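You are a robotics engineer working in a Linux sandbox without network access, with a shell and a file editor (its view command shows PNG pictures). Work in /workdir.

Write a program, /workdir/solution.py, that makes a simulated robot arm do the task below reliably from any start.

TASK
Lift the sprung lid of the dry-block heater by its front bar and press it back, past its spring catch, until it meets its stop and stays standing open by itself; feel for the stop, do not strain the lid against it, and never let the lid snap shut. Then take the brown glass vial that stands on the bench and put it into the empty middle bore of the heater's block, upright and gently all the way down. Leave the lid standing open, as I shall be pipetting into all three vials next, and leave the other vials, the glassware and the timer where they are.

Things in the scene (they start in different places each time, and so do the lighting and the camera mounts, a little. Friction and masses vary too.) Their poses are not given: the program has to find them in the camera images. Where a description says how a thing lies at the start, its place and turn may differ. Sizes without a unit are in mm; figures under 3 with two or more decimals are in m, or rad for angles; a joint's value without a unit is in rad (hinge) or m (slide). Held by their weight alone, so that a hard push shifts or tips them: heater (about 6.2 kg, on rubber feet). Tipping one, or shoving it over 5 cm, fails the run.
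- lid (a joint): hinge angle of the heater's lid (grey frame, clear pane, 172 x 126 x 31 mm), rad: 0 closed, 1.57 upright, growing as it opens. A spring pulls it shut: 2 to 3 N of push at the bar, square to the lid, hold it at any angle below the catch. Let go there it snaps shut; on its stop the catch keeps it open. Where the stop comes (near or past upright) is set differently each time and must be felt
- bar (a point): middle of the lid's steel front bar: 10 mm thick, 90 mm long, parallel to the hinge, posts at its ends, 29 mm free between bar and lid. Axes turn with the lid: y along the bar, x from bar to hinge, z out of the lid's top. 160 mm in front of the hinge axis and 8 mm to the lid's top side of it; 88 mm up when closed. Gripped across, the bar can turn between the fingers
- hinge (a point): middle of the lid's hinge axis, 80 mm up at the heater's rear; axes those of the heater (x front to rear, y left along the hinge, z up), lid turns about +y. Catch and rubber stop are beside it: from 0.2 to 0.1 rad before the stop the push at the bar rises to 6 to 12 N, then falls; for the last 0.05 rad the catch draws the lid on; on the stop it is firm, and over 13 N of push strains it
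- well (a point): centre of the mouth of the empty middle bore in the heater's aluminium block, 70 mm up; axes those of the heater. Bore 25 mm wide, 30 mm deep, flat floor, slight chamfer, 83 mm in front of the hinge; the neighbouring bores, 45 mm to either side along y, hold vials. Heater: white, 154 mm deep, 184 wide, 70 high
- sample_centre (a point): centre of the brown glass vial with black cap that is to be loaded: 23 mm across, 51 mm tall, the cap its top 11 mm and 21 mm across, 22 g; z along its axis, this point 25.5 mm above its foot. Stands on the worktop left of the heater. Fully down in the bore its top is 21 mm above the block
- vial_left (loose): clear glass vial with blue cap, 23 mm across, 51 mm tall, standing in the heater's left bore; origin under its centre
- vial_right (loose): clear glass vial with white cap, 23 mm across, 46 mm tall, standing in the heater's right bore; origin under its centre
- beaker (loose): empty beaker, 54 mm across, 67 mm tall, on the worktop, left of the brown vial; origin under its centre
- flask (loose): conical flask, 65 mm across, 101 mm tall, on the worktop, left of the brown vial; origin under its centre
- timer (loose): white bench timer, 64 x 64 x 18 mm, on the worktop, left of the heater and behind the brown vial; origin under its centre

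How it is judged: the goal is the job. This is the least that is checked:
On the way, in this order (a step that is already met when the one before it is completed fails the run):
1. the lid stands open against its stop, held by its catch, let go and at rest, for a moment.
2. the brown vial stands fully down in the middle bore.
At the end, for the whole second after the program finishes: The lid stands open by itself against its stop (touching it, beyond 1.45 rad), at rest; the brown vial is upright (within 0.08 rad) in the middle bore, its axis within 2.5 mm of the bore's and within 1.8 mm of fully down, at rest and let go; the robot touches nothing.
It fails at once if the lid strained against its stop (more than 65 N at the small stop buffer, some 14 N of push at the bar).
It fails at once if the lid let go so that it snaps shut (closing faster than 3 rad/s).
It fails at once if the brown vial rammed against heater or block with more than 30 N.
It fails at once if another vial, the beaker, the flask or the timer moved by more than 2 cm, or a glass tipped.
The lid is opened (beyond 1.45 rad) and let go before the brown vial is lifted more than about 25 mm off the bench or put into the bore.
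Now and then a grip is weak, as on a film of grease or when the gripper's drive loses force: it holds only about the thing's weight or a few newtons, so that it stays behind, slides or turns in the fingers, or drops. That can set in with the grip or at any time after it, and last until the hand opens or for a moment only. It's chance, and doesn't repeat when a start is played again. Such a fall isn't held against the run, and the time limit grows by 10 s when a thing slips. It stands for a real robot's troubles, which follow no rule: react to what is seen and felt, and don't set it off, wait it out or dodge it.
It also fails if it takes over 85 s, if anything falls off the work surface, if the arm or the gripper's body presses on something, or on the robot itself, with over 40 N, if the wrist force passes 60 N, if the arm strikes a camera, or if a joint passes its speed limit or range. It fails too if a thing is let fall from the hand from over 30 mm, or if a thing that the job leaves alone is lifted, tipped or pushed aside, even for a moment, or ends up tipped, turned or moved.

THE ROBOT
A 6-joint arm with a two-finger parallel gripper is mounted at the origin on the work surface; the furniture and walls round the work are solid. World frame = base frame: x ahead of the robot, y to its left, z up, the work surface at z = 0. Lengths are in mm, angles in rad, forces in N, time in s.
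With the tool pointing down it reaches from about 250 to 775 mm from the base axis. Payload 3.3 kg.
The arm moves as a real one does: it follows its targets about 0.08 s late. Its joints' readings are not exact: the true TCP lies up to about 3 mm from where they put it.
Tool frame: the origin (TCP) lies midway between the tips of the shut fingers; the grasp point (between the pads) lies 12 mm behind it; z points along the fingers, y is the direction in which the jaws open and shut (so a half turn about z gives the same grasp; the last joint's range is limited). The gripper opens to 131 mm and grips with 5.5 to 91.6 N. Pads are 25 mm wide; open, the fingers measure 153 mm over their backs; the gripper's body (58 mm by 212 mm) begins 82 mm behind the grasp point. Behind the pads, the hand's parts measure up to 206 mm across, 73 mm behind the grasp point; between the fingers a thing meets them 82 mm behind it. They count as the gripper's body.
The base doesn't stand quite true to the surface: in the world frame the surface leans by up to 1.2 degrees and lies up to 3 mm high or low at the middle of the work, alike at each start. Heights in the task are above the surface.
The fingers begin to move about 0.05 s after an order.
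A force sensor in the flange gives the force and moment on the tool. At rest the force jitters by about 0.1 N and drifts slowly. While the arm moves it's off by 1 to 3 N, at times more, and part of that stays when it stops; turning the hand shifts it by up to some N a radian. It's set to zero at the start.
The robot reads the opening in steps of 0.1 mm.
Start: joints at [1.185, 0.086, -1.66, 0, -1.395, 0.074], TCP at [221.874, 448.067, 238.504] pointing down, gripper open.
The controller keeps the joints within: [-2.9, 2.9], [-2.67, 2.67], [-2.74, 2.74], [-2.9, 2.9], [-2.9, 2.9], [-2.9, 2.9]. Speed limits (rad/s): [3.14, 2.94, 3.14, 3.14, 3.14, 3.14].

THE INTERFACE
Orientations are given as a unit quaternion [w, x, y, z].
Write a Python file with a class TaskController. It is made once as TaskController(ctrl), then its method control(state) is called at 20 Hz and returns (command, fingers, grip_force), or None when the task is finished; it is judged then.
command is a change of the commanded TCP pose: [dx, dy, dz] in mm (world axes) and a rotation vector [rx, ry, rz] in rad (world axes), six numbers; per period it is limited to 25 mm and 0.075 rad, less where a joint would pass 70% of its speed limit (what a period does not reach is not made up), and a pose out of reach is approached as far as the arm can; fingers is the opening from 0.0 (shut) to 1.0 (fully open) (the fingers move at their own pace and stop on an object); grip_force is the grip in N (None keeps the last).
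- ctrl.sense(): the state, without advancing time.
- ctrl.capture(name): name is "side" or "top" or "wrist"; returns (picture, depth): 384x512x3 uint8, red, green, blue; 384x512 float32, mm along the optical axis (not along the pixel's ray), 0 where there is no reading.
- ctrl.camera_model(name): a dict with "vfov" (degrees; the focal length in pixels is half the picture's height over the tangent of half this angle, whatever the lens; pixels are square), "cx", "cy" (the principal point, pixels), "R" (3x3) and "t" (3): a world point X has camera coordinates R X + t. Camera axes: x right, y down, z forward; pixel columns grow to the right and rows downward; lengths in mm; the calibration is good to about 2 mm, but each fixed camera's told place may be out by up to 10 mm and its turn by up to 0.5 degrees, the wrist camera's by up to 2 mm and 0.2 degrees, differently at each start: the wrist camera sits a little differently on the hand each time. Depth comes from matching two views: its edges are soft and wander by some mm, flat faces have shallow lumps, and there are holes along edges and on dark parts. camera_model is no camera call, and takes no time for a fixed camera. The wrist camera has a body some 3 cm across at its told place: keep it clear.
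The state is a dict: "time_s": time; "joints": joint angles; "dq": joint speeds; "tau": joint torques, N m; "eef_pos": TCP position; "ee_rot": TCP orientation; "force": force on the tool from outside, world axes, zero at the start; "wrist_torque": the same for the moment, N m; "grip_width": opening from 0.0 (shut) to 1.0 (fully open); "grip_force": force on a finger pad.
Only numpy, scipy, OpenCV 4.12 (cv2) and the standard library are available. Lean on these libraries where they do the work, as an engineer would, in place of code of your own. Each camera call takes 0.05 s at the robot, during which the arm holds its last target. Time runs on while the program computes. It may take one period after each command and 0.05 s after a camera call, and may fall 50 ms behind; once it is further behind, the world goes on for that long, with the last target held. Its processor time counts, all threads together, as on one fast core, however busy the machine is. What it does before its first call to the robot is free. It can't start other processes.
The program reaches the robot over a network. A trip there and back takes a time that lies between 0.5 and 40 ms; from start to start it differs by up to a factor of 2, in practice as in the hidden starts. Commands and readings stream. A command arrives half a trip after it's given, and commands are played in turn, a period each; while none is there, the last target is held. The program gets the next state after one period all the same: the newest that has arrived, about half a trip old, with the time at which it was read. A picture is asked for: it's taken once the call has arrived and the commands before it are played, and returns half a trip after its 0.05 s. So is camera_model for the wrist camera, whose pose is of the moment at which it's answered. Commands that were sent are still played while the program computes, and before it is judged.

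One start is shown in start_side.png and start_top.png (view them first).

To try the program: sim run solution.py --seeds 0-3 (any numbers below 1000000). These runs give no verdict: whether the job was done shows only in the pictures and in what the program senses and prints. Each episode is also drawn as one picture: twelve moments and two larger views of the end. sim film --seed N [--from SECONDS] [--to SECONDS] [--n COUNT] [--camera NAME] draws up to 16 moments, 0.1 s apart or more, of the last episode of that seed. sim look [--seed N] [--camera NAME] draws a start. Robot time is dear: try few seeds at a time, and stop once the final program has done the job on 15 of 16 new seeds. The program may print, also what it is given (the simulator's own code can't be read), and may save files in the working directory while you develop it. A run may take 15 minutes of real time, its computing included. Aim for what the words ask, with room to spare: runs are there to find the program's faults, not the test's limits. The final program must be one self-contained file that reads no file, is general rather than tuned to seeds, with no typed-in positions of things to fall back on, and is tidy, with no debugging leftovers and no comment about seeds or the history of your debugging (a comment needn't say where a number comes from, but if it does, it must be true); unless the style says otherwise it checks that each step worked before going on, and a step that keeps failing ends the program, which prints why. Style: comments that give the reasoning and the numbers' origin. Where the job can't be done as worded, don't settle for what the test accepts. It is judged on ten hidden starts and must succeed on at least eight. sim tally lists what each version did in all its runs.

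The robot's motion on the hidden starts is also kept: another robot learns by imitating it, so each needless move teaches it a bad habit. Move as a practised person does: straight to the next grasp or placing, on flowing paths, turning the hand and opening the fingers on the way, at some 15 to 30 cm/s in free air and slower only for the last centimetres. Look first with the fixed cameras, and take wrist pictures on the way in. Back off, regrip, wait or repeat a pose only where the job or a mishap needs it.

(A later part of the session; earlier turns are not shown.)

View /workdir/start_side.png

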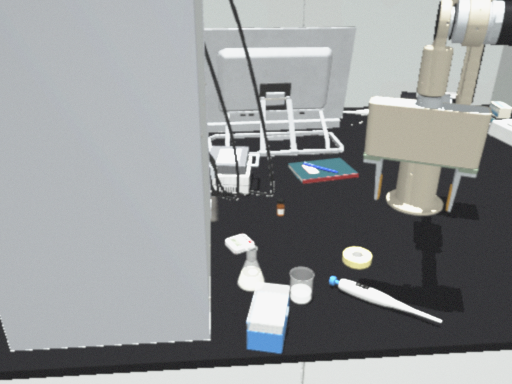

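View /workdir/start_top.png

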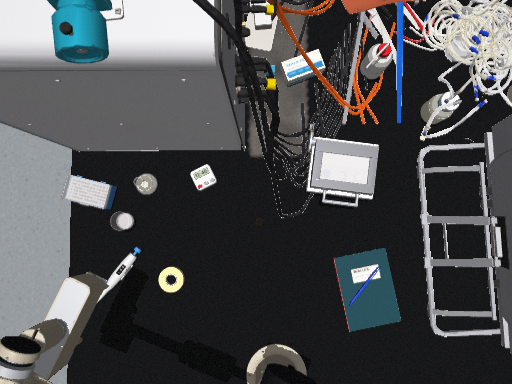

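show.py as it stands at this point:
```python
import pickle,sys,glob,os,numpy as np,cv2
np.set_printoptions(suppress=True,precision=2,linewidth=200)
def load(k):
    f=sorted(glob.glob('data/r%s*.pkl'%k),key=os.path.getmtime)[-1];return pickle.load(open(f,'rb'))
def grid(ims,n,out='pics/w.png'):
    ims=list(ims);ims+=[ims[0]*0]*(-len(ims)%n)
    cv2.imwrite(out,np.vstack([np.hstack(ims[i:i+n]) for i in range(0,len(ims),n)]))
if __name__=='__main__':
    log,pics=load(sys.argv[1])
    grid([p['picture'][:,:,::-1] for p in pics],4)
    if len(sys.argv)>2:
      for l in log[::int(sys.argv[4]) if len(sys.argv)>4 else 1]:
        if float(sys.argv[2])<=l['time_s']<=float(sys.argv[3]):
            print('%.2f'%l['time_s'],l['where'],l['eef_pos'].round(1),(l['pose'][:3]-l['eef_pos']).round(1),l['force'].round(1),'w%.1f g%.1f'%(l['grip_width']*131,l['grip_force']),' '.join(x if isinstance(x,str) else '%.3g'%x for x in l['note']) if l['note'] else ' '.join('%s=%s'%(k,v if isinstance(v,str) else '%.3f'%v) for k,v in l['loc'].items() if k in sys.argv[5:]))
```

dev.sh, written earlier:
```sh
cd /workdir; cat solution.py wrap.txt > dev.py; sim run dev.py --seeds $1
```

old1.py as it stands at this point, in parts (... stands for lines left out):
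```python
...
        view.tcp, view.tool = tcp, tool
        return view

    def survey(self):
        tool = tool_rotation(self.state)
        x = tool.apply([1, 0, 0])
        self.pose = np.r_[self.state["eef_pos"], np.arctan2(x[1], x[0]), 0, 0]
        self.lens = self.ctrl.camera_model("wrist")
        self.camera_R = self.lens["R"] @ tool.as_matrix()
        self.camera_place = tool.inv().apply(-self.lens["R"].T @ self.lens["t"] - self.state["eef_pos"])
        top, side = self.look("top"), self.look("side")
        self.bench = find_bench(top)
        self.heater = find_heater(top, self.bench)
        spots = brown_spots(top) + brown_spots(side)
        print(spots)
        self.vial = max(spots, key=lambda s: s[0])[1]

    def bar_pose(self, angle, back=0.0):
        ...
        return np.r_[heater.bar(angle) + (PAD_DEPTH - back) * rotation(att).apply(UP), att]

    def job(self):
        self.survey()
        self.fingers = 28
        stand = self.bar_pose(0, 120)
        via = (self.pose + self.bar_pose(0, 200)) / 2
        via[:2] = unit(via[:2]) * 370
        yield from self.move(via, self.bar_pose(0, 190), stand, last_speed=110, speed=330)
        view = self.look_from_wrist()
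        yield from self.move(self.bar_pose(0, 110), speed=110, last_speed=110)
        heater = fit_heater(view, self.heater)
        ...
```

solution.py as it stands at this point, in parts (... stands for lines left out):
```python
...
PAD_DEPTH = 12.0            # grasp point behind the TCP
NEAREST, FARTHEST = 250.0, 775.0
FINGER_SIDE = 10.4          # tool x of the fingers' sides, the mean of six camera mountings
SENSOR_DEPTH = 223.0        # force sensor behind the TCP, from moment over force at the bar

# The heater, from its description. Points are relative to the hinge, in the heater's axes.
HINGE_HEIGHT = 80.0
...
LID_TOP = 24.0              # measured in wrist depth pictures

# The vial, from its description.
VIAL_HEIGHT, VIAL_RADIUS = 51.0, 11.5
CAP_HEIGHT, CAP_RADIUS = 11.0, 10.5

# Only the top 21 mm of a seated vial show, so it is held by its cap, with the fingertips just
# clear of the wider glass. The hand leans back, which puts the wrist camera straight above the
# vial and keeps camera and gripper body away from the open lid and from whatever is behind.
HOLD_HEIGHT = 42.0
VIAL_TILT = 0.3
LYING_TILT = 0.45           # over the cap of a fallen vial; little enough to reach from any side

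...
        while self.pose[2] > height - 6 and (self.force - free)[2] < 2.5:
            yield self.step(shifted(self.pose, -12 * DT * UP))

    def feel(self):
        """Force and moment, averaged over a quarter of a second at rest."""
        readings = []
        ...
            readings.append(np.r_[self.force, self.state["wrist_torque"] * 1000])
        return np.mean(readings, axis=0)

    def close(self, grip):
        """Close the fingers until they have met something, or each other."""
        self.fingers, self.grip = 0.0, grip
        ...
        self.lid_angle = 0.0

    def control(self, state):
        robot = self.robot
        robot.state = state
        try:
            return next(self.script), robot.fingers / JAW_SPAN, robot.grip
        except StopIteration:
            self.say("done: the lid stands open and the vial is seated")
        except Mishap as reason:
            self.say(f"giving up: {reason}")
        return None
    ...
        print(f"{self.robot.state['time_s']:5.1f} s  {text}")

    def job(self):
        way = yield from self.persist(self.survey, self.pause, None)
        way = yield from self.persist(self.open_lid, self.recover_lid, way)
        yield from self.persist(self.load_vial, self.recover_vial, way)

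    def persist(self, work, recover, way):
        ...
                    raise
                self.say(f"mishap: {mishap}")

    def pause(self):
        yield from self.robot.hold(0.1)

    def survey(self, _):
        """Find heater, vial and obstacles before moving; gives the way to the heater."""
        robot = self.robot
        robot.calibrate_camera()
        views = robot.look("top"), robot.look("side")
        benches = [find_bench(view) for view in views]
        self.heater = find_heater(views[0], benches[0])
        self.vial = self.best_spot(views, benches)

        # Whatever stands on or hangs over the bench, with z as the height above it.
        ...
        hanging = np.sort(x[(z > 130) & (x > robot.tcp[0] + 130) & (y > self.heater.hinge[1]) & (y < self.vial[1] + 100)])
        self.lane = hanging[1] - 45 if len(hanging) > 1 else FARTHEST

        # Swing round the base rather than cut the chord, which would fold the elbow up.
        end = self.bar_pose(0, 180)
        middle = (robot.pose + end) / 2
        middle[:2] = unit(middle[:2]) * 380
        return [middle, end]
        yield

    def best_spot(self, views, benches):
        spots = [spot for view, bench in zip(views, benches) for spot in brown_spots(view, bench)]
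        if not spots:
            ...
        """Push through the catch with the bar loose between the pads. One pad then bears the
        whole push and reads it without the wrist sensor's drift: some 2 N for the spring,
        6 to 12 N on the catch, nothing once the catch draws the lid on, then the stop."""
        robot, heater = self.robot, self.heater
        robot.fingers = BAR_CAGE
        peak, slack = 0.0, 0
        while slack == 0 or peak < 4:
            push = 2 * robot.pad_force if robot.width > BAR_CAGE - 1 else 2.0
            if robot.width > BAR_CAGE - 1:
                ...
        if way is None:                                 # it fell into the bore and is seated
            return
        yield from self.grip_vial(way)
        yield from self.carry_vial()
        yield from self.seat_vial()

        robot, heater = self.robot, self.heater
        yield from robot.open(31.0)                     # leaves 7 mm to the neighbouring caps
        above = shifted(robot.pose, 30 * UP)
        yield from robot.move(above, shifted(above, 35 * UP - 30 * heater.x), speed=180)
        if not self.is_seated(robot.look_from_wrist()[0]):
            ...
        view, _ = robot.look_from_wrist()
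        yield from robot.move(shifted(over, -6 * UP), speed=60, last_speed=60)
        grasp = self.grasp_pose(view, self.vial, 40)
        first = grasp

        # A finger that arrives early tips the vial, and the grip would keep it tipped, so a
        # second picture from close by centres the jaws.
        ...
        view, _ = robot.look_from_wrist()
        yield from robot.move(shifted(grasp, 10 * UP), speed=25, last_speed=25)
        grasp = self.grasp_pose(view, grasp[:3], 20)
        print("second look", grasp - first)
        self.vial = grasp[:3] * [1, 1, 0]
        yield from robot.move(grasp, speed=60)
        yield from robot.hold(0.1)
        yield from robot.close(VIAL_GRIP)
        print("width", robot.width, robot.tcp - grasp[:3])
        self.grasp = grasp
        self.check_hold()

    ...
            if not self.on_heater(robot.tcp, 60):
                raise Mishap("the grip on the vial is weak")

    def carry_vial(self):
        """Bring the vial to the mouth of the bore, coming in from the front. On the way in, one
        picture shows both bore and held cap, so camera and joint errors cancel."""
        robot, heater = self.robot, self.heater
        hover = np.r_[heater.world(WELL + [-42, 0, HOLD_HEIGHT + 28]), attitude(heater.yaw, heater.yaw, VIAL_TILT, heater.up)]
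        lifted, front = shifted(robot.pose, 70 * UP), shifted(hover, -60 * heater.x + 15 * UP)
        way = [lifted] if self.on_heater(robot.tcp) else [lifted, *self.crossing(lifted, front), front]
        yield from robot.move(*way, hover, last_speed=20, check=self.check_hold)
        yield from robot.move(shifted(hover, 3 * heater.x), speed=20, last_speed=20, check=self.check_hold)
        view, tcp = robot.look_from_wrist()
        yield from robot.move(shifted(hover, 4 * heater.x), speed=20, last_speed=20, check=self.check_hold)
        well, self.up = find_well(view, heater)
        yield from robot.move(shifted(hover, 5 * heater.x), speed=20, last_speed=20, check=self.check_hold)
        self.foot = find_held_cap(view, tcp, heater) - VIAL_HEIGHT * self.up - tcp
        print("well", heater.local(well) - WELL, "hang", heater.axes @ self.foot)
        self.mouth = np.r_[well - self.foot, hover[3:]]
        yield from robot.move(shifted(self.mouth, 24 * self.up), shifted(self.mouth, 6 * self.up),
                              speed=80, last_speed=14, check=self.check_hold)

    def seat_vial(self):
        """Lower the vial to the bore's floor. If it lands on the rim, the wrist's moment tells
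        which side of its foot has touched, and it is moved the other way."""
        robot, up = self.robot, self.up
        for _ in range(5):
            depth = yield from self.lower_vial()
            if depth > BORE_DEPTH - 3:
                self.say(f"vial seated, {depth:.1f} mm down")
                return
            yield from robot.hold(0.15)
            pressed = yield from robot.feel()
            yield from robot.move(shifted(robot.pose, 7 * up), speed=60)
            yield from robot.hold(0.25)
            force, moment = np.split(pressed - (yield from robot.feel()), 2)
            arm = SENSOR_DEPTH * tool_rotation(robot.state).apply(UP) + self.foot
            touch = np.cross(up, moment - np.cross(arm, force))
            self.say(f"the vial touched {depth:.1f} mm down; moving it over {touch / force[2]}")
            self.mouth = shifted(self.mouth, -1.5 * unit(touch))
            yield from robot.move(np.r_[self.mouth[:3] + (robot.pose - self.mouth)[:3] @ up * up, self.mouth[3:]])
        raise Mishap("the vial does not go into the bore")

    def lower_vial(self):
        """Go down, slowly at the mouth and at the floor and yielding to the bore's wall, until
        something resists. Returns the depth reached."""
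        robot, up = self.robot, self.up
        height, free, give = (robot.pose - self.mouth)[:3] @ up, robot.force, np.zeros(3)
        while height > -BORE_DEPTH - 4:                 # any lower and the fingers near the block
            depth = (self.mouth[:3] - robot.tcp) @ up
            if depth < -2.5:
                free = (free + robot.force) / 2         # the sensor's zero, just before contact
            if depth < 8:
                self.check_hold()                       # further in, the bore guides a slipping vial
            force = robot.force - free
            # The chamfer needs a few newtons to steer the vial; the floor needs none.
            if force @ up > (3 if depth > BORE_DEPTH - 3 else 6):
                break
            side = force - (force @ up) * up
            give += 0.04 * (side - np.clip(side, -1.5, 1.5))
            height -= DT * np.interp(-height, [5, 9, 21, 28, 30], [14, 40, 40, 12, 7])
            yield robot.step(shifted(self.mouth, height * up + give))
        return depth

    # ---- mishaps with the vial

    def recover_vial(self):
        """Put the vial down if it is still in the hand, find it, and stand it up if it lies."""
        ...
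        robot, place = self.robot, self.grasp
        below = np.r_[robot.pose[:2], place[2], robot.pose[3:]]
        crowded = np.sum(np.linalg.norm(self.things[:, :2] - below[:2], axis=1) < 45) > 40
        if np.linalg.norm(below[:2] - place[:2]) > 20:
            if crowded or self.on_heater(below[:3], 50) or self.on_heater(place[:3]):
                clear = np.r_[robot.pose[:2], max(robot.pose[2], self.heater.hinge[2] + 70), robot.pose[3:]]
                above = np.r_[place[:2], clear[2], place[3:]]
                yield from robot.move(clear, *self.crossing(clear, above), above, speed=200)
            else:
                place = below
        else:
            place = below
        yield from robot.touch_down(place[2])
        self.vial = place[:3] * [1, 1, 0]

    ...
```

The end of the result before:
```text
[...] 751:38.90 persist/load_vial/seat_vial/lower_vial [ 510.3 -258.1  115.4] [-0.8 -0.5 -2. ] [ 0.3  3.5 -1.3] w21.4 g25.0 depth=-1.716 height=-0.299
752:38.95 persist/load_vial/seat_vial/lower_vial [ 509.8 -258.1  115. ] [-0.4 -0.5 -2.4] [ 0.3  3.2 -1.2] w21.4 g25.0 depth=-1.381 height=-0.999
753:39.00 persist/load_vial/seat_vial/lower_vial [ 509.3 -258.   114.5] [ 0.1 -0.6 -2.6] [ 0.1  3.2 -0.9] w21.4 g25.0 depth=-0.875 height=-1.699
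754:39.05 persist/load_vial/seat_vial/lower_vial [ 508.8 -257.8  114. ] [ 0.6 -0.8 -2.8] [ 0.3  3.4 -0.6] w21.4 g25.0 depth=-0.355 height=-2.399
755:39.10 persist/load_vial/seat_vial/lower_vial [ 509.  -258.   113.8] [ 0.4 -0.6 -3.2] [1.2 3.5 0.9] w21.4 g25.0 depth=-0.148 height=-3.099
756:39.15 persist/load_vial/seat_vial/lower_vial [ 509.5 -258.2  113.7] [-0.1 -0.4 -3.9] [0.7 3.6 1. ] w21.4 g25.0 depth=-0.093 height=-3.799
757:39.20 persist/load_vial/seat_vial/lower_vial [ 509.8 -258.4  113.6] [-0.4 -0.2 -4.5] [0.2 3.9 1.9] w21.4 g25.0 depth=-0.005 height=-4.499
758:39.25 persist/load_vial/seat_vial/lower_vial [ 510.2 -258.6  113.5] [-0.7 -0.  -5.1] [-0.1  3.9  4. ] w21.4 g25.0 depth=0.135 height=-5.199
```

```bash
cd /workdir && cp solution.py old_v10.py && python3 - <<'EOF'
s=open('solution.py').read()
def rep(a,b,n=1):
    global s
    assert s.count(a)==n,(a,s.count(a))
    s=s.replace(a,b)
rep("SENSOR_DEPTH = 223.0        # force sensor behind the TCP, from moment over force at the bar\n","")
rep("VIAL_HEIGHT, VIAL_RADIUS = 51.0, 11.5\nCAP_HEIGHT, CAP_RADIUS = 11.0, 10.5\n","VIAL_HEIGHT, VIAL_RADIUS, CAP_RADIUS = 51.0, 11.5, 10.5\n")
rep("HOLD_HEIGHT = 42.0\n","HOLD_HEIGHT = 42.2          # TCP above the vial's foot; the cap begins at 40\n")
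a=s.index("    def feel(self):"); b=s.index("    def close(self, grip):")
s=s[:a]+s[b:]
rep("""        way = yield from self.persist(self.survey, self.pause, None)
        way = yield from self.persist(self.open_lid, self.recover_lid, way)
""","""        self.survey()
        # Swing round the base rather than cut the chord, which would fold the elbow up.
        end = self.bar_pose(0, 180)
        middle = (self.robot.pose + end) / 2
        middle[:2] = unit(middle[:2]) * 380
        way = yield from self.persist(self.open_lid, self.recover_lid, [middle, end])
""")
rep('''    def pause(self):
        yield from self.robot.hold(0.1)

    def survey(self, _):
        """Find heater, vial and obstacles before moving; gives the way to the heater."""
        robot = self.robot
''','''    def survey(self):
        """Depth noise differs from picture to picture, so a failed look is worth repeating."""
        for _ in range(ATTEMPTS - 1):
            try:
                return self.find_things()
            except Mishap as mishap:
                self.say(f"mishap: {mishap}")
        return self.find_things()

    def find_things(self):
        """Find heater, vial and obstacles with the fixed cameras, before moving."""
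        robot = self.robot
''')
rep('''
        # Swing round the base rather than cut the chord, which would fold the elbow up.
        end = self.bar_pose(0, 180)
        middle = (robot.pose + end) / 2
        middle[:2] = unit(middle[:2]) * 380
        return [middle, end]
        yield
''','')
rep("        first = grasp\n","")
rep('        print("second look", grasp - first)\n',"")
rep('        print("width", robot.width, robot.tcp - grasp[:3])\n',"")
a=s.index("    def carry_vial(self):"); b=s.index("    # ---- mishaps with the vial")
s=s[:a]+'''    def carry_vial(self):
        """Bring the vial over the bore, coming in from the front. On the way in, one picture
        shows both bore and held cap, so camera and joint errors cancel. Returns the hand's pose
        with the vial's foot in the mouth, and the bore's axis."""
        robot, heater = self.robot, self.heater
        hover = np.r_[heater.world(WELL + [-42, 0, HOLD_HEIGHT + 28]), attitude(heater.yaw, heater.yaw, VIAL_TILT, heater.up)]
        lifted, front = shifted(robot.pose, 70 * UP), shifted(hover, -60 * heater.x + 15 * UP)
        way = [lifted] if self.on_heater(robot.tcp) else [lifted, *self.crossing(lifted, front), front]

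        def creep(distance):
            """Keeps the hand going while the picture is taken and worked on."""
            return robot.move(shifted(hover, distance * heater.x), speed=20, last_speed=20, check=self.check_hold)

        yield from robot.move(*way, hover, last_speed=20, check=self.check_hold)
        yield from creep(3)
        view, tcp = robot.look_from_wrist()
        yield from creep(4)
        well, up = find_well(view, heater)
        yield from creep(5)
        foot = find_held_cap(view, tcp, heater) - VIAL_HEIGHT * up
        mouth = np.r_[tcp + well - foot, hover[3:]]
        yield from robot.move(shifted(mouth, 24 * up), shifted(mouth, 6 * up), speed=80, last_speed=14, check=self.check_hold)
        return mouth, up

    def seat_vial(self, aim, up):
        """Lower the vial to the bore's floor. If it lands on the rim, try round about: play and
        chamfer together forgive 2.2 mm, so that is the size of the steps."""
        robot = self.robot
        for offset in np.array([[0, 0], [-2.2, 0], [0, -2.2], [2.2, 0], [0, 2.2]]):
            mouth = shifted(aim, offset @ self.heater.axes[:2])
            if offset.any():
                # Friction in the joints swallows the first 7 mm of a reversal, hence the height.
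                yield from robot.move(np.r_[robot.pose[:2], mouth[2] + 14, mouth[3:]], speed=100, check=self.check_hold)
                yield from robot.move(shifted(mouth, 14 * up), speed=20, check=self.check_hold)
                yield from robot.move(shifted(mouth, 6 * up), speed=30, last_speed=14, check=self.check_hold)
            depth = yield from self.lower_vial(mouth, up)
            if depth > BORE_DEPTH - 3:
                self.say(f"vial on the bore's floor, {depth:.1f} mm down")
                return
            self.say(f"mishap: the vial met something {depth:.1f} mm down")
        raise Mishap("the vial does not go into the bore")

    def lower_vial(self, mouth, up):
        """Go down, slowly at the mouth and at the floor and yielding to the bore's wall, until
        something resists. Returns the depth reached."""
        robot = self.robot
        height, free, give = (robot.pose - mouth)[:3] @ up, robot.force, np.zeros(3)
        while True:
            self.check_hold()
            depth = (mouth[:3] - robot.tcp) @ up
            if depth < -2.5:
                free = (free + robot.force) / 2         # the sensor's zero, just before contact
            force = robot.force - free
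            # The chamfer needs a few newtons to steer the vial; the floor needs none. Much
            # lower than the floor should be, the fingers would near the block.
            if force @ up > (3 if depth > BORE_DEPTH - 3 else 5) or height < -BORE_DEPTH - 5:
                return depth
            side = force - (force @ up) * up
            give += 0.04 * (side - np.clip(side, -1.5, 1.5))
            height -= DT * np.interp(-height, [5, 9, 21, 28, 30], [14, 40, 40, 12, 7])
            yield robot.step(shifted(mouth, height * up + give))

'''+s[b:]
rep("""        yield from self.carry_vial()
        yield from self.seat_vial()
""","""        mouth, up = yield from self.carry_vial()
        yield from self.seat_vial(mouth, up)
""")
rep('''        robot, heater = self.robot, self.heater
        if robot.fingers == 0 and robot.width > 17:
            yield from self.put_vial_down()
        dropped_here = robot.fingers == 0
        yield from robot.open(31.0 if self.on_heater(robot.tcp) else 42.0)
        if dropped_here and np.linalg.norm(robot.tcp[:2] - self.vial[:2]) > 60:
            self.vial = robot.tcp * [1, 1, 0]
''','''        robot = self.robot
        if robot.fingers == 0 and robot.width > 17:
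            yield from self.put_vial_down()
        elif robot.fingers == 0 and np.linalg.norm(robot.tcp[:2] - self.vial[:2]) > 60:
            self.vial = robot.tcp * [1, 1, 0]           # lost on the way: look for it here first
        yield from robot.open(31.0 if self.on_heater(robot.tcp) else 42.0)
''')
rep('''        robot, heater = self.robot, self.heater
        yield from robot.open(31.0)                     # leaves 7 mm to the neighbouring caps
''','''        robot, heater = self.robot, self.heater
        self.vial = mouth[:3] * [1, 1, 0]
        yield from robot.open(31.0)                     # leaves 7 mm to the neighbouring caps
''')
rep('''        if np.linalg.norm(below[:2] - place[:2]) > 20:
            if crowded or self.on_heater(below[:3], 50) or self.on_heater(place[:3]):
                clear = np.r_[robot.pose[:2], max(robot.pose[2], self.heater.hinge[2] + 70), robot.pose[3:]]
                above = np.r_[place[:2], clear[2], place[3:]]
                yield from robot.move(clear, *self.crossing(clear, above), above, speed=200)
            else:
                place = below
        else:
            place = below
''','''        unfit = crowded or self.on_heater(below[:3], 50) or self.on_heater(place[:3])
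        if unfit and np.linalg.norm(below[:2] - place[:2]) > 20:
            clear = np.r_[robot.pose[:2], max(robot.pose[2], self.heater.hinge[2] + 70), robot.pose[3:]]
            above = np.r_[place[:2], clear[2], place[3:]]
            yield from robot.move(clear, *self.crossing(clear, above), above, speed=200)
        else:
            place = below
''')
open('solution.py','w').write(s)
t=open('inj.txt').read()
t=t.replace("""    if 'offset' in c and 'carry_vial' in names and hasattr(s,'mouth') and fire('o',1): s.mouth=shifted(s.mouth,np.array(c['offset']))
""","")
t+='''
import json as _js
_fw=find_well
def find_well(view,heater):
    w,u=_fw(view,heater); return w+np.array(_js.load(open('/workdir/inj.json')).get('offset',[0,0,0])),u
'''
open('inj.txt','w').write(t)
EOF
python3 -m pyflakes solution.py 2>/dev/null; sh dev.sh 100-102
```

```text
solution.py:944:9: local variable 'back' is assigned to but never used
seed 100: ran (29.16 s, 0.06 s of it while the program computed)
  peaks (forces smoothed over 0.04 s; joint_speed as a share of its limit): {'wrist_N': 43.45, 'joint_speed': 0.38}
  printed:
      9.5 s  lid on its stop at 1.97 rad, after a catch of 8 N
     18.5 s  mishap: the vial met something 0.9 mm down
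     20.2 s  mishap: the vial met something 1.4 mm down
     21.9 s  mishap: the vial met something 0.8 mm down
     23.6 s  mishap: the vial met something 0.7 mm down
     25.3 s  mishap: the vial met something 0.6 mm down
     25.3 s  mishap: the vial does not go into the bore
     26.1 s  mishap: the hand bumped into something
     27.0 s  mishap: the hand bumped into something
     27.8 s  giving up: the hand bumped into something
    saved r18765_22757
seed 101: ran (24.43 s, 0.05 s of it while the program computed)
  peaks (forces smoothed over 0.04 s; joint_speed as a share of its limit): {'wrist_N': 12.04, 'joint_speed': 0.36}
  printed:
     10.1 s  lid on its stop at 1.95 rad, after a catch of 8 N
     21.9 s  vial on the bore's floor, 29.6 mm down
     23.1 s  done: the lid stands open and the vial is seated
    saved r33654_22742
seed 102: ran (24.13 s, 0.05 s of it while the program computed)
  peaks (forces smoothed over 0.04 s; joint_speed as a share of its limit): {'wrist_N': 13.22, 'joint_speed': 0.34}
  printed:
     10.2 s  lid on its stop at 1.92 rad, after a catch of 10 N
     21.6 s  vial on the bore's floor, 30.5 mm down
     22.8 s  done: the lid stands open and the vial is seated
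    saved r95906_22742
seed 100 drawn, picture: /workdir/pics/film_18_100.png
seed 101 drawn, picture: /workdir/pics/film_18_101.png
seed 102 drawn, picture: /workdir/pics/film_18_102.png
3 run
```

View /workdir/pics/film_18_100.png

```bash
cd /workdir && python3 show.py 18765 13 30 2 depth height
```

View /workdir/pics/w.png

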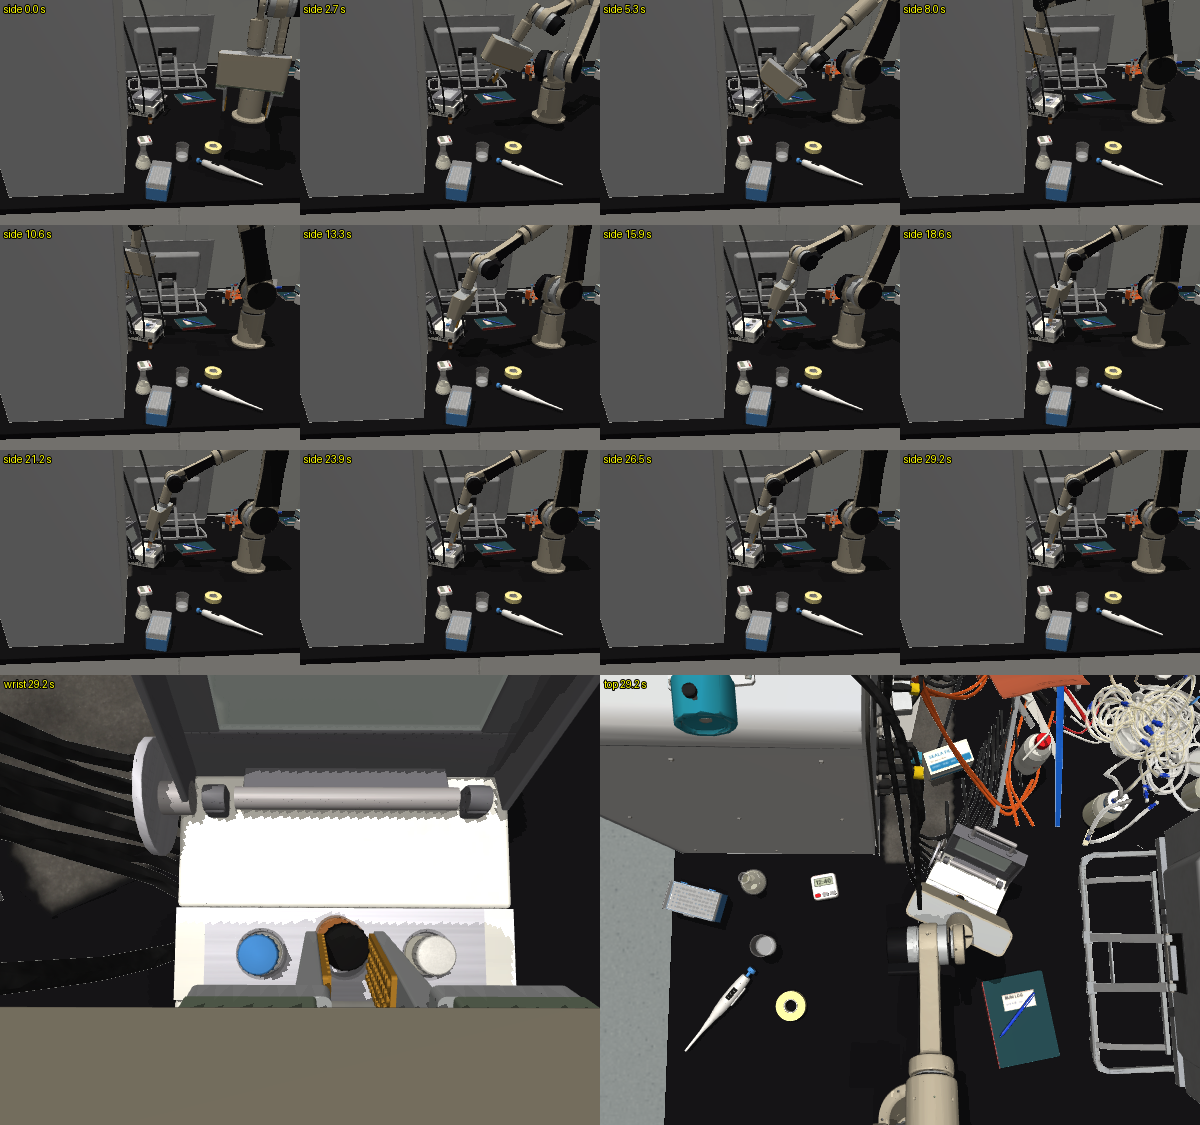

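```text
13.03 persist/load_vial/grip_vial/move [499.3  72.  140.5] [  3.4  -3.9 -13.3] [-2.2  1.7  0.8] w34.5 g0.0 
13.12 persist/load_vial/grip_vial/move [500.9  72.4 134.9] [  8.7 -10.8 -18.8] [-3.   2.1  0.8] w41.0 g0.0 
13.22 persist/load_vial/grip_vial/move [505.7  68.8 125.6] [ 10.9 -13.9 -23.4] [-3.2  2.5  0.6] w41.9 g0.0 
13.32 persist/load_vial/grip_vial/move [513.1  61.6 112.4] [  9.  -11.7 -25.4] [-2.4  1.3 -0.9] w42.0 g0.0 
13.43 persist/load_vial/grip_vial/move [519.5  54.9  97.3] [  5.1  -7.4 -23.9] [-2.3  2.7  0.2] w42.0 g0.0 
13.53 persist/load_vial/grip_vial/move [523.7  50.4  81.7] [  1.3  -3.2 -17.1] [-1.2  0.9 -0.4] w42.0 g0.0 
13.62 persist/load_vial/grip_vial/move [524.4  48.5  68.8] [ 0.5 -1.3 -9.5] [-1.6  1.2 -0.9] w42.0 g0.0 
13.72 persist/load_vial/grip_vial/move [524.3  48.1  61.5] [ 0.7 -0.9 -5.5] [-2.4  1.4  0.1] w42.0 g0.0 
13.82 persist/load_vial/grip_vial/move [524.8  48.2  58.2] [ 0.1 -0.9 -5.2] [-1.2  1.5 -0.3] w42.0 g0.0 
14.02 persist/load_vial/grip_vial/move [525.2  47.8  53.8] [-0.2 -0.4 -3.7] [-2.   1.7 -0.5] w42.0 g0.0 
14.12 persist/load_vial/grip_vial/move [525.3  47.7  53. ] [-0.2  0.2 -7.1] [-2.1  1.7  0.8] w42.0 g0.0 
14.22 persist/load_vial/grip_vial/move [526.1  47.6  49.9] [-0.9  0.6 -6.6] [-1.8  1.4 -0.2] w42.0 g0.0 
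14.32 persist/load_vial/grip_vial/move [525.3  47.1  45.1] [-0.1  1.2 -3. ] [-2.3  1.4 -0.2] w42.0 g0.0 
14.42 persist/load_vial/grip_vial/hold [524.9  46.8  42.5] [ 0.4  1.5 -0.4] [-2.2  1.6 -0.4] w42.0 g0.0 
14.52 persist/load_vial/grip_vial/close/hold [525.3  46.9  42.1] [0.  1.4 0. ] [-2.1  1.1  0.3] w42.0 g0.0 
14.62 persist/load_vial/grip_vial/close/hold [525.3  47.1  42.1] [0.  1.3 0. ] [-2.3  1.3 -0.1] w35.6 g0.0 
14.72 persist/load_vial/grip_vial/close/hold [525.2  47.6  42.1] [0.1 0.8 0. ] [-2.5  1.4  0.4] w20.9 g25.0 
14.82 persist/load_vial/carry_vial/move [525.2  48.   42.2] [0.1 0.4 3.2] [-2.2  1.5  0.4] w20.9 g25.0 
14.92 persist/load_vial/carry_vial/move [525.2  48.3  42.2] [ 0.1  0.1 12.3] [-2.6  1.3 -0.4] w20.9 g25.0 
15.02 persist/load_vial/carry_vial/move [523.5  47.5  44.5] [ 1.6  0.8 25. ] [-3.5  1.5 -2.5] w20.9 g25.0 
15.12 persist/load_vial/carry_vial/move [521.9  47.2  55.4] [-1.9 -0.1 33.6] [-2.7  1.3 -2. ] w20.9 g25.0 
15.22 persist/load_vial/carry_vial/move [522.2  47.4  74.2] [-14.4  -3.1  30. ] [-2.1  0.9 -1.3] w20.9 g25.0 
15.32 persist/load_vial/carry_vial/move [517.5  46.5  94.9] [-30.   -7.   19.3] [-0.4  1.7 -0.1] w19.5 g75.2 
15.42 persist/load_vial/carry_vial/move [505.5  44.  111.2] [-44.8 -10.7   7.1] [0.3 2.8 1.8] w19.3 g77.9 
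15.52 persist/load_vial/carry_vial/move [482.1  38.5 118.9] [-46.1 -14.2   3.1] [-1.   1.7 -0.4] w19.3 g77.9 
15.62 persist/load_vial/carry_vial/move [454.   30.9 121.8] [-34.6 -18.3   5. ] [-1.2  1.6 -1.2] w19.3 g77.9 
15.72 persist/load_vial/carry_vial/move [430.6  22.5 125.5] [-17.8 -23.1   6.8] [-3.2  2.5 -0.6] w19.3 g77.9 
15.82 persist/load_vial/carry_vial/move [417.8  11.  131.4] [ -5.  -28.5   7.8] [-3.9  1.5 -1.1] w19.3 g77.9 
15.92 persist/load_vial/carry_vial/move [414.2  -3.2 137.2] [  0.6 -31.7   9.2] [-2.4  2.1 -0.1] w19.3 g77.9 
16.02 persist/load_vial/carry_vial/move [412.8 -21.5 141.7] [  5.8 -25.3   9.3] [-1.9  1.1 -0.9] w19.3 g77.9 
16.12 persist/load_vial/carry_vial/move [415.8 -37.4 148.5] [ 13.5 -20.    2.8] [-2.9  0.7 -0.3] w19.3 g77.9 
16.22 persist/load_vial/carry_vial/move [421.9 -48.8 153.9] [ 23.8 -18.7  -5.7] [-2.8  1.1  0.7] w19.3 g77.9 
16.32 persist/load_vial/carry_vial/move [434.  -59.3 153.6] [ 24.5 -14.6  -8.6] [-2.6  0.7  0.2] w19.3 g77.9 
16.42 persist/load_vial/carry_vial/move [449.8 -68.2 149.5] [16.8 -9.6 -6.7] [-0.8  0.7 -0.2] w19.3 g77.9 
16.52 persist/load_vial/carry_vial/move [460.5 -73.7 145.1] [10.9 -6.4 -3.7] [-2.2  2.1 -0.8] w19.3 g77.9 
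16.62 persist/load_vial/carry_vial/move [467.5 -76.9 142.8] [ 6.9 -4.5 -2.2] [-1.6  2.3 -0.3] w19.3 g77.9 
16.72 persist/load_vial/carry_vial/move [472.  -79.2 142. ] [ 4.4 -3.2 -1.7] [-2.3  1.6 -0.5] w19.3 g77.9 
16.82 persist/load_vial/carry_vial/move [474.8 -80.8 141.5] [ 3.3 -2.4 -1.1] [-2.6  1.7 -0.8] w19.3 g77.9 
17.02 persist/load_vial/carry_vial/move [478.2 -82.8 141.1] [ 1.8 -1.3 -0.8] [-1.7  1.4 -0.1] w19.3 g77.9 
17.12 persist/load_vial/carry_vial/move [478.7 -83.2 141. ] [ 5.9 -3.2 -1.1] [-3.2  2.  -0.3] w19.3 g77.9 
17.22 persist/load_vial/carry_vial/move [481.2 -84.4 141. ] [10.7 -5.7 -2. ] [-2.4  2.  -0.4] w19.3 g77.9 
17.32 persist/load_vial/carry_vial/move [487.4 -87.4 140.7] [11.6 -6.3 -3.4] [-2.4  1.3 -0.7] w19.3 g77.9 
17.42 persist/load_vial/carry_vial/move [495.4 -91.4 139.3] [10.1 -5.6 -5.9] [-2.6  1.6 -0.1] w19.3 g77.9 
17.52 persist/load_vial/carry_vial/move [502.4 -95.1 136.4] [ 6.2 -3.5 -9.1] [-2.3  2.  -0.7] w19.3 g77.9 
17.62 persist/load_vial/carry_vial/move [507.9 -97.9 131.3] [ 1.  -0.9 -8.4] [-1.7  1.6 -0.4] w19.3 g77.9 
17.72 persist/load_vial/carry_vial/move [510.3 -98.6 126.1] [-1.4 -0.2 -5.6] [-1.8  1.1  0.2] w19.3 g77.9 
17.82 persist/load_vial/seat_vial/lower_vial [511.3 -98.3 123.8] [-2.4 -0.5 -5. ] [-1.6  1.7  0.2] w19.3 g77.9 height=5.300 depth=-10.312
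17.92 persist/load_vial/seat_vial/lower_vial [510.3 -98.1 121.4] [-1.4 -0.6 -4.1] [-2.3  1.9 -0.3] w19.3 g77.9 height=3.900 depth=-7.964
18.02 persist/load_vial/seat_vial/lower_vial [509.7 -98.4 119.6] [-0.8 -0.4 -3.7] [-2.4  2.  -0. ] w19.3 g77.9 height=2.500 depth=-6.152
18.12 persist/load_vial/seat_vial/lower_vial [509.5 -98.6 118. ] [-0.6 -0.2 -3.4] [-1.9  1.5  0. ] w19.3 g77.9 height=1.100 depth=-4.517
18.22 persist/load_vial/seat_vial/lower_vial [509.3 -98.6 116.2] [-0.4 -0.1 -3.1] [-2.1  1.5 -0.6] w19.3 g77.9 height=-0.300 depth=-2.791
18.32 persist/load_vial/seat_vial/lower_vial [509.2 -98.7 114.6] [-0.3 -0.1 -2.9] [-2.3  0.9 -0.5] w19.3 g77.9 height=-1.700 depth=-1.174
18.42 persist/load_vial/seat_vial/lower_vial [509.1 -98.7 113.1] [-0.2 -0.1 -2.8] [-2.3  1.2  0.4] w19.3 g77.9 height=-3.100 depth=0.330
18.52 persist/load_vial/seat_vial/move [509.7 -98.9 112.4] [-0.8  0.1  2. ] [-5.2  2.  10.1] w19.3 g78.6 depth=0.876
18.62 persist/load_vial/seat_vial/move [510.  -99.  112.4] [-1.1  0.2  8.1] [-5.2  2.3 10.2] w19.3 g76.2 depth=0.876
18.72 persist/load_vial/seat_vial/move [508.1 -99.2 113. ] [ 0.8  0.4 11.3] [-2.   2.  -0.6] w19.3 g78.3 depth=0.876
18.82 persist/load_vial/seat_vial/move [506.4 -99.4 117.2] [2.5 0.6 9.1] [-2.7  1.3 -0.3] w19.3 g78.1 depth=0.876
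18.92 persist/load_vial/seat_vial/move [508.1 -99.1 123.2] [0.8 0.3 4.3] [-2.6  1.2 -0.3] w19.3 g78.1 depth=0.876
19.02 persist/load_vial/seat_vial/move [508.9 -99.1 126.3] [-1.6  1.1  1.1] [-1.9  1.5 -0.5] w19.3 g78.1 depth=0.876
19.12 persist/load_vial/seat_vial/move [508.7 -99.  127.6] [-1.8  1.2 -1.1] [-2.6  1.8 -0.5] w19.3 g78.1 depth=0.876
19.22 persist/load_vial/seat_vial/move [509.1 -99.  129.5] [-2.2  1.2 -5.7] [-1.9  1.6 -0.8] w19.3 g78.1 depth=0.876
19.32 persist/load_vial/seat_vial/move [508.  -98.9 128.6] [-1.1  1.1 -7.4] [-2.3  1.3 -0.5] w19.3 g78.1 depth=0.876
19.42 persist/load_vial/seat_vial/move [507.2 -98.2 126.3] [-0.3  0.4 -6.8] [-1.9  1.4 -0.3] w19.3 g78.1 depth=0.876
19.52 persist/load_vial/seat_vial/lower_vial [507.1 -97.6 123.1] [-0.2 -0.2 -5.1] [-3.   1.2 -0.1] w19.3 g78.1 depth=-9.657 height=4.600
19.62 persist/load_vial/seat_vial/lower_vial [506.9 -97.3 120.3] [-0.  -0.6 -3.6] [-2.3  1.8 -0.6] w19.3 g78.1 depth=-6.825 height=3.200
19.72 persist/load_vial/seat_vial/lower_vial [506.9 -97.4 118.4] [-0.1 -0.4 -3.1] [-2.2  1.8 -0.2] w19.3 g78.1 depth=-4.951 height=1.800
19.82 persist/load_vial/seat_vial/lower_vial [507.  -97.5 116.8] [-0.1 -0.4 -3. ] [-2.2  1.3  0. ] w19.3 g78.1 depth=-3.360 height=0.400
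19.92 persist/load_vial/seat_vial/lower_vial [507.  -97.5 115.3] [-0.1 -0.3 -2.8] [-2.3  1.5  0.4] w19.3 g78.1 depth=-1.827 height=-1.000
20.02 persist/load_vial/seat_vial/lower_vial [507.  -97.5 113.8] [-0.1 -0.3 -2.7] [-2.   1.7  0.2] w19.3 g78.1 depth=-0.343 height=-2.400
20.12 persist/load_vial/seat_vial/lower_vial [507.1 -97.6 112.4] [-0.2 -0.3 -2.7] [-3.1  2.4  2.3] w19.3 g78.4 depth=1.052 height=-3.800
20.22 persist/load_vial/seat_vial/move [507.8 -97.8 111.9] [-0.9 -0.   2. ] [-6.4  2.4 11.3] w19.3 g77.4 depth=1.411
20.32 persist/load_vial/seat_vial/move [508.1 -97.9 111.9] [-1.2  0.1  8.3] [-6.4  2.5 12.2] w19.3 g76.4 depth=1.411
20.42 persist/load_vial/seat_vial/move [506.1 -98.1 112.5] [ 0.8  0.2 11.7] [-2.1  1.9 -1.5] w19.3 g78.3 depth=1.411
20.52 persist/load_vial/seat_vial/move [504.5 -98.1 117. ] [2.4 0.3 9.2] [-3.1  1.6 -0.4] w19.3 g78.1 depth=1.411
20.62 persist/load_vial/seat_vial/move [506.2 -98.  123.1] [0.7 0.1 4.3] [-2.   1.4 -0.7] w19.3 g78.1 depth=1.411
20.72 persist/load_vial/seat_vial/move [507.  -97.9 126.3] [ 0.5 -1.7  1.1] [-2.2  1.5 -0. ] w19.3 g78.1 depth=1.411
20.82 persist/load_vial/seat_vial/move [507.2 -97.6 127.3] [ 0.7 -3.1  0.1] [-2.1  1.4 -1.3] w19.3 g78.1 depth=1.411
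20.92 persist/load_vial/seat_vial/move [508.3 -97.8 128.4] [-0.4 -3.  -3.1] [-2.5  2.2 -1. ] w19.3 g78.1 depth=1.411
21.02 persist/load_vial/seat_vial/move [508.6 -98.8 128.9] [-0.7 -1.9 -6.4] [-2.3  1.9 -0.8] w19.3 g78.1 depth=1.411
21.12 persist/load_vial/seat_vial/move [508.7 -99.4 127.7] [-0.8 -1.4 -7.5] [-2.6  1.6 -0.8] w19.3 g78.1 depth=1.411
21.22 persist/load_vial/seat_vial/lower_vial [510.2 -99.6 125.3] [-2.2 -1.1 -6.6] [-2.5  1.7  0.1] w19.3 g78.1 depth=-11.872 height=5.300
21.32 persist/load_vial/seat_vial/lower_vial [509.1 -99.7 121.6] [-1.1 -1.  -4.3] [-2.7  1.4 -0.7] w19.3 g78.1 depth=-8.165 height=3.900
21.42 persist/load_vial/seat_vial/lower_vial [508.3 -99.8 119.1] [-0.4 -0.9 -3.1] [-2.5  2.1 -0.9] w19.3 g78.1 depth=-5.645 height=2.500
21.52 persist/load_vial/seat_vial/lower_vial [ 508.3 -100.2  117.6] [-0.3 -0.6 -3. ] [-2.4  2.2 -0.7] w19.3 g78.1 depth=-4.144 height=1.100
21.62 persist/load_vial/seat_vial/lower_vial [ 508.2 -100.4  116.1] [-0.3 -0.4 -2.9] [-2.4  1.5 -0.1] w19.3 g78.1 depth=-2.649 height=-0.300
21.72 persist/load_vial/seat_vial/lower_vial [ 508.2 -100.4  114.6] [-0.2 -0.3 -2.8] [-2.4  1.7 -0. ] w19.3 g78.1 depth=-1.142 height=-1.700
21.82 persist/load_vial/seat_vial/lower_vial [ 508.2 -100.5  113.1] [-0.2 -0.3 -2.8] [-2.7  1.7  1.7] w19.3 g78.3 depth=0.324 height=-3.100
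21.92 persist/load_vial/seat_vial/move [ 508.9 -100.7  112.5] [-1.  -0.1  1.9] [-4.4  3.3  9.6] w19.3 g77.3 depth=0.760
22.02 persist/load_vial/seat_vial/move [ 509.2 -100.8  112.5] [-1.2  0.   8. ] [-4.4  2.8 10.3] w19.3 g76.1 depth=0.760
22.12 persist/load_vial/seat_vial/move [ 507.4 -101.   113.1] [ 0.5  0.2 11.2] [-0.3  3.3 -0.2] w19.3 g78.4 depth=0.760
22.22 persist/load_vial/seat_vial/move [ 505.5 -101.2  117.3] [2.5 0.4 9.1] [-2.6  1.7 -1.3] w19.3 g78.1 depth=0.760
22.32 persist/load_vial/seat_vial/move [ 507.1 -101.   123.1] [0.8 0.2 4.4] [-2.1  1.4  0.1] w19.3 g78.1 depth=0.760
22.42 persist/load_vial/seat_vial/move [ 507.9 -100.9  126.3] [1.7 0.8 1.2] [-2.2  1.8 -0.3] w19.3 g78.1 depth=0.760
22.52 persist/load_vial/seat_vial/move [ 508.4 -100.8  127.5] [ 2.5  1.2 -0.1] [-2.2  1.6 -0.8] w19.3 g78.1 depth=0.760
22.62 persist/load_vial/seat_vial/move [ 510.5 -101.   129.6] [ 0.4  1.3 -4.3] [-1.7  2.3  0. ] w19.3 g78.1 depth=0.760
22.72 persist/load_vial/seat_vial/move [ 511.3 -101.   129.4] [-0.4  1.3 -7. ] [-2.9  1.1 -0.5] w19.3 g78.1 depth=0.760
22.82 persist/load_vial/seat_vial/move [ 511.  -100.9  127.2] [-0.2  1.2 -6.9] [-3.1  1.9 -0.4] w19.3 g78.1 depth=0.760
22.92 persist/load_vial/seat_vial/lower_vial [ 512.4 -100.4  124.6] [-1.5  0.7 -5.8] [-2.7  2.2 -0. ] w19.3 g78.1 depth=-11.111 height=5.300
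23.02 persist/load_vial/seat_vial/lower_vial [511.6 -99.7 121.2] [-0.7  0.  -3.8] [-1.9  1.8 -0.4] w19.3 g78.1 depth=-7.724 height=3.900
23.12 persist/load_vial/seat_vial/lower_vial [511.1 -99.6 119. ] [-0.3 -0.1 -3.1] [-2.7  1.5  0.4] w19.3 g78.1 depth=-5.603 height=2.500
23.22 persist/load_vial/seat_vial/lower_vial [511.1 -99.5 117.6] [-0.3 -0.2 -3. ] [-2.3  1.8 -0.5] w19.3 g78.1 depth=-4.115 height=1.100
23.32 persist/load_vial/seat_vial/lower_vial [511.2 -99.5 116.1] [-0.3 -0.3 -3. ] [-1.7  1.6 -0.3] w19.3 g78.1 depth=-2.651 height=-0.300
23.42 persist/load_vial/seat_vial/lower_vial [511.1 -99.5 114.5] [-0.2 -0.3 -2.8] [-2.2  1.5  0.2] w19.3 g78.1 depth=-1.097 height=-1.700
23.52 persist/load_vial/seat_vial/lower_vial [511.1 -99.5 113.1] [-0.2 -0.3 -2.8] [-3.1  1.5  2. ] w19.3 g78.3 depth=0.334 height=-3.100
23.62 persist/load_vial/seat_vial/move [511.9 -99.8 112.7] [-1.   0.   1.7] [-4.6  2.  10.4] w19.3 g76.2 depth=0.668
23.72 persist/load_vial/seat_vial/move [512.2 -99.9 112.7] [-1.3  0.1  7.8] [-5.4  1.9 11.7] w19.3 g76.3 depth=0.668
23.82 persist/load_vial/seat_vial/move [ 510.3 -100.   113.2] [ 0.5  0.3 11.1] [-1.5  1.8 -1.4] w19.3 g78.3 depth=0.668
23.92 persist/load_vial/seat_vial/move [ 508.4 -100.   117.1] [2.4 0.3 9.2] [-2.4  1.9 -1.4] w19.3 g78.1 depth=0.668
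24.02 persist/load_vial/seat_vial/move [510.1 -99.8 122.9] [0.8 0.1 4.5] [-1.5  1.4 -0.9] w19.3 g78.2 depth=0.668
24.12 persist/load_vial/seat_vial/move [510.9 -99.8 126.2] [-0.6  1.8  1.2] [-1.5  1.8 -0.5] w19.3 g78.2 depth=0.668
24.22 persist/load_vial/seat_vial/move [510.8 -99.1 127.3] [-1.   2.4  0.1] [-2.6  1.3 -0.4] w19.3 g78.2 depth=0.668
24.32 persist/load_vial/seat_vial/move [511.2 -97.1 128.4] [-1.4  0.4 -3.2] [-2.9  1.4 -0.1] w19.3 g78.2 depth=0.668
24.42 persist/load_vial/seat_vial/move [511.5 -96.1 128.9] [-1.7 -0.7 -6.4] [-1.9  1.4 -0.6] w19.3 g78.2 depth=0.668
24.52 persist/load_vial/seat_vial/move [510.6 -96.  127.6] [-0.8 -0.8 -7.4] [-2.8  0.9 -0.2] w19.3 g78.2 depth=0.668
24.62 persist/load_vial/seat_vial/lower_vial [510.6 -96.  125. ] [-0.8 -0.8 -6.2] [-2.8  1.6 -0.7] w19.3 g78.2 depth=-11.542 height=5.300
24.72 persist/load_vial/seat_vial/lower_vial [510.1 -96.1 121.7] [-0.3 -0.7 -4.4] [-1.9  1.3 -0.4] w19.3 g78.2 depth=-8.281 height=3.900
24.82 persist/load_vial/seat_vial/lower_vial [510.  -96.2 119.4] [-0.2 -0.6 -3.4] [-1.8  1.8 -0.5] w19.3 g78.2 depth=-5.934 height=2.500
24.92 persist/load_vial/seat_vial/lower_vial [510.  -96.2 117.6] [-0.2 -0.6 -3.1] [-1.8  1.9  0.2] w19.3 g78.2 depth=-4.206 height=1.100
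25.02 persist/load_vial/seat_vial/lower_vial [510.  -96.3 116.1] [-0.2 -0.5 -2.9] [-1.7  1.8 -0.1] w19.3 g78.2 depth=-2.635 height=-0.300
25.12 persist/load_vial/seat_vial/lower_vial [510.  -96.3 114.5] [-0.2 -0.6 -2.8] [-2.2  1.7 -0.1] w19.3 g78.2 depth=-1.104 height=-1.700
25.22 persist/load_vial/seat_vial/lower_vial [510.1 -96.3 113.2] [-0.3 -0.5 -2.8] [-3.1  1.5  2.8] w19.3 g78.4 depth=0.264 height=-3.100
25.32 persist/brake [510.9 -96.5 112.7] [-1.1 -0.3 -3.2] [-4.4  1.7  9.5] w19.3 g76.1 
25.42 persist/brake [511.7 -96.8 112.5] [-1.9 -0.  -3.2] [-6.4  1.2 16.2] w19.3 g76.7 
25.52 persist/brake [512.1 -96.9 112.5] [-2.3  0.1 -3.2] [-7.3  1.  18. ] w19.3 g76.7 
25.62 persist/recover_vial/put_vial_down/move [512.2 -96.9 112.5] [-2.3  0.1 -2. ] [-7.2  1.2 17.8] w19.3 g76.8 
25.72 persist/recover_vial/put_vial_down/move [512.2 -96.9 112.5] [-2.4  0.1  3.6] [-7.3  1.2 18. ] w19.3 g76.8 
25.82 persist/recover_vial/put_vial_down/move [512.  -96.9 112.6] [-2.8  0.4 15.4] [-5.4  2.7 14.8] w19.3 g76.5 
25.92 persist/recover_vial/put_vial_down/move [507.5 -97.1 114.7] [2.4 0.2 1.4] [-2.   1.4 -2. ] w19.3 g78.2 
26.02 persist/recover_vial/put_vial_down/move [508.2 -96.8 120.8] [  1.6   0.  -10.3] [-2.   1.7  0. ] w19.3 g78.2 
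26.12 persist/brake [512.2 -96.2 117.5] [-2.3 -0.6 -9.1] [-1.   1.   0.7] w19.3 g78.2 
26.22 persist/brake [512.  -96.2 112.4] [-2.1 -0.7 -4.9] [-7.5  1.5 25.9] w19.3 g78.7 
26.32 persist/brake [513.4 -96.7 112.5] [-3.6 -0.1 -5. ] [-7.2  2.1 24.3] w19.3 g77.2 
26.42 persist/brake [513.6 -96.7 112.6] [-3.8 -0.1 -5.1] [-7.3  1.4 23.4] w19.3 g77.1 
26.52 persist/recover_vial/put_vial_down/move [513.7 -96.7 112.6] [-3.8 -0.1 -2. ] [-7.3  1.4 23.5] w19.3 g77.1 
26.62 persist/recover_vial/put_vial_down/move [513.7 -96.7 112.6] [-3.8 -0.1  7. ] [-7.4  1.3 23.5] w19.3 g77.1 
26.72 persist/recover_vial/put_vial_down/move [511.6 -96.8 112.9] [-1.7 -0.   6.7] [-0.8  1.6  0.1] w19.3 g76.6 
26.82 persist/recover_vial/put_vial_down/move [507.3 -96.6 118.3] [ 2.5 -0.2 -7.7] [-4.3  2.1  0.9] w19.3 g78.1 
26.92 persist/recover_vial/put_vial_down/move [511.  -96.3 118.9] [ -1.2  -0.6 -11.4] [-1.7  1.4  0.3] w19.3 g78.1 
27.02 persist/brake [512.1 -95.9 112.7] [-2.3 -1.  -6.8] [-6.4  2.2 27. ] w19.3 g80.4 
27.12 persist/brake [514.5 -96.9 112.4] [-4.6  0.1 -6.8] [-8.2  2.7 34.4] w19.3 g77.9 
27.22 persist/brake [515.  -96.9 112.5] [-5.1  0.1 -6.9] [-9.7  1.5 33.3] w19.3 g77.7 
27.32 persist/recover_vial/put_vial_down/move [515.1 -97.  112.5] [-5.2  0.2 -5.7] [-9.7  1.6 33.2] w19.3 g77.7 
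27.42 persist/recover_vial/put_vial_down/move [515.1 -96.9 112.5] [-5.2  0.1  0. ] [-9.5  1.6 33.3] w19.3 g77.7 
27.52 persist/recover_vial/put_vial_down/move [514.9 -97.  112.6] [-5.5  0.3 12.1] [-7.4  3.3 27. ] w19.3 g77.3 
27.62 persist/recover_vial/put_vial_down/move [509.6 -96.7 113.9] [ 0.3 -0.1 -1.4] [-2.9  1.9 -2. ] w19.3 g78.2 
27.72 persist/recover_vial/put_vial_down/move [508.7 -96.5 118. ] [  1.1  -0.3 -11.2] [-4.4  1.3 -2. ] w19.3 g78.2 
27.82  [512.3 -95.8 113.9] [-2.5 -1.  -8.3] [-1.3  2.1  1.3] w19.3 g78.2
```

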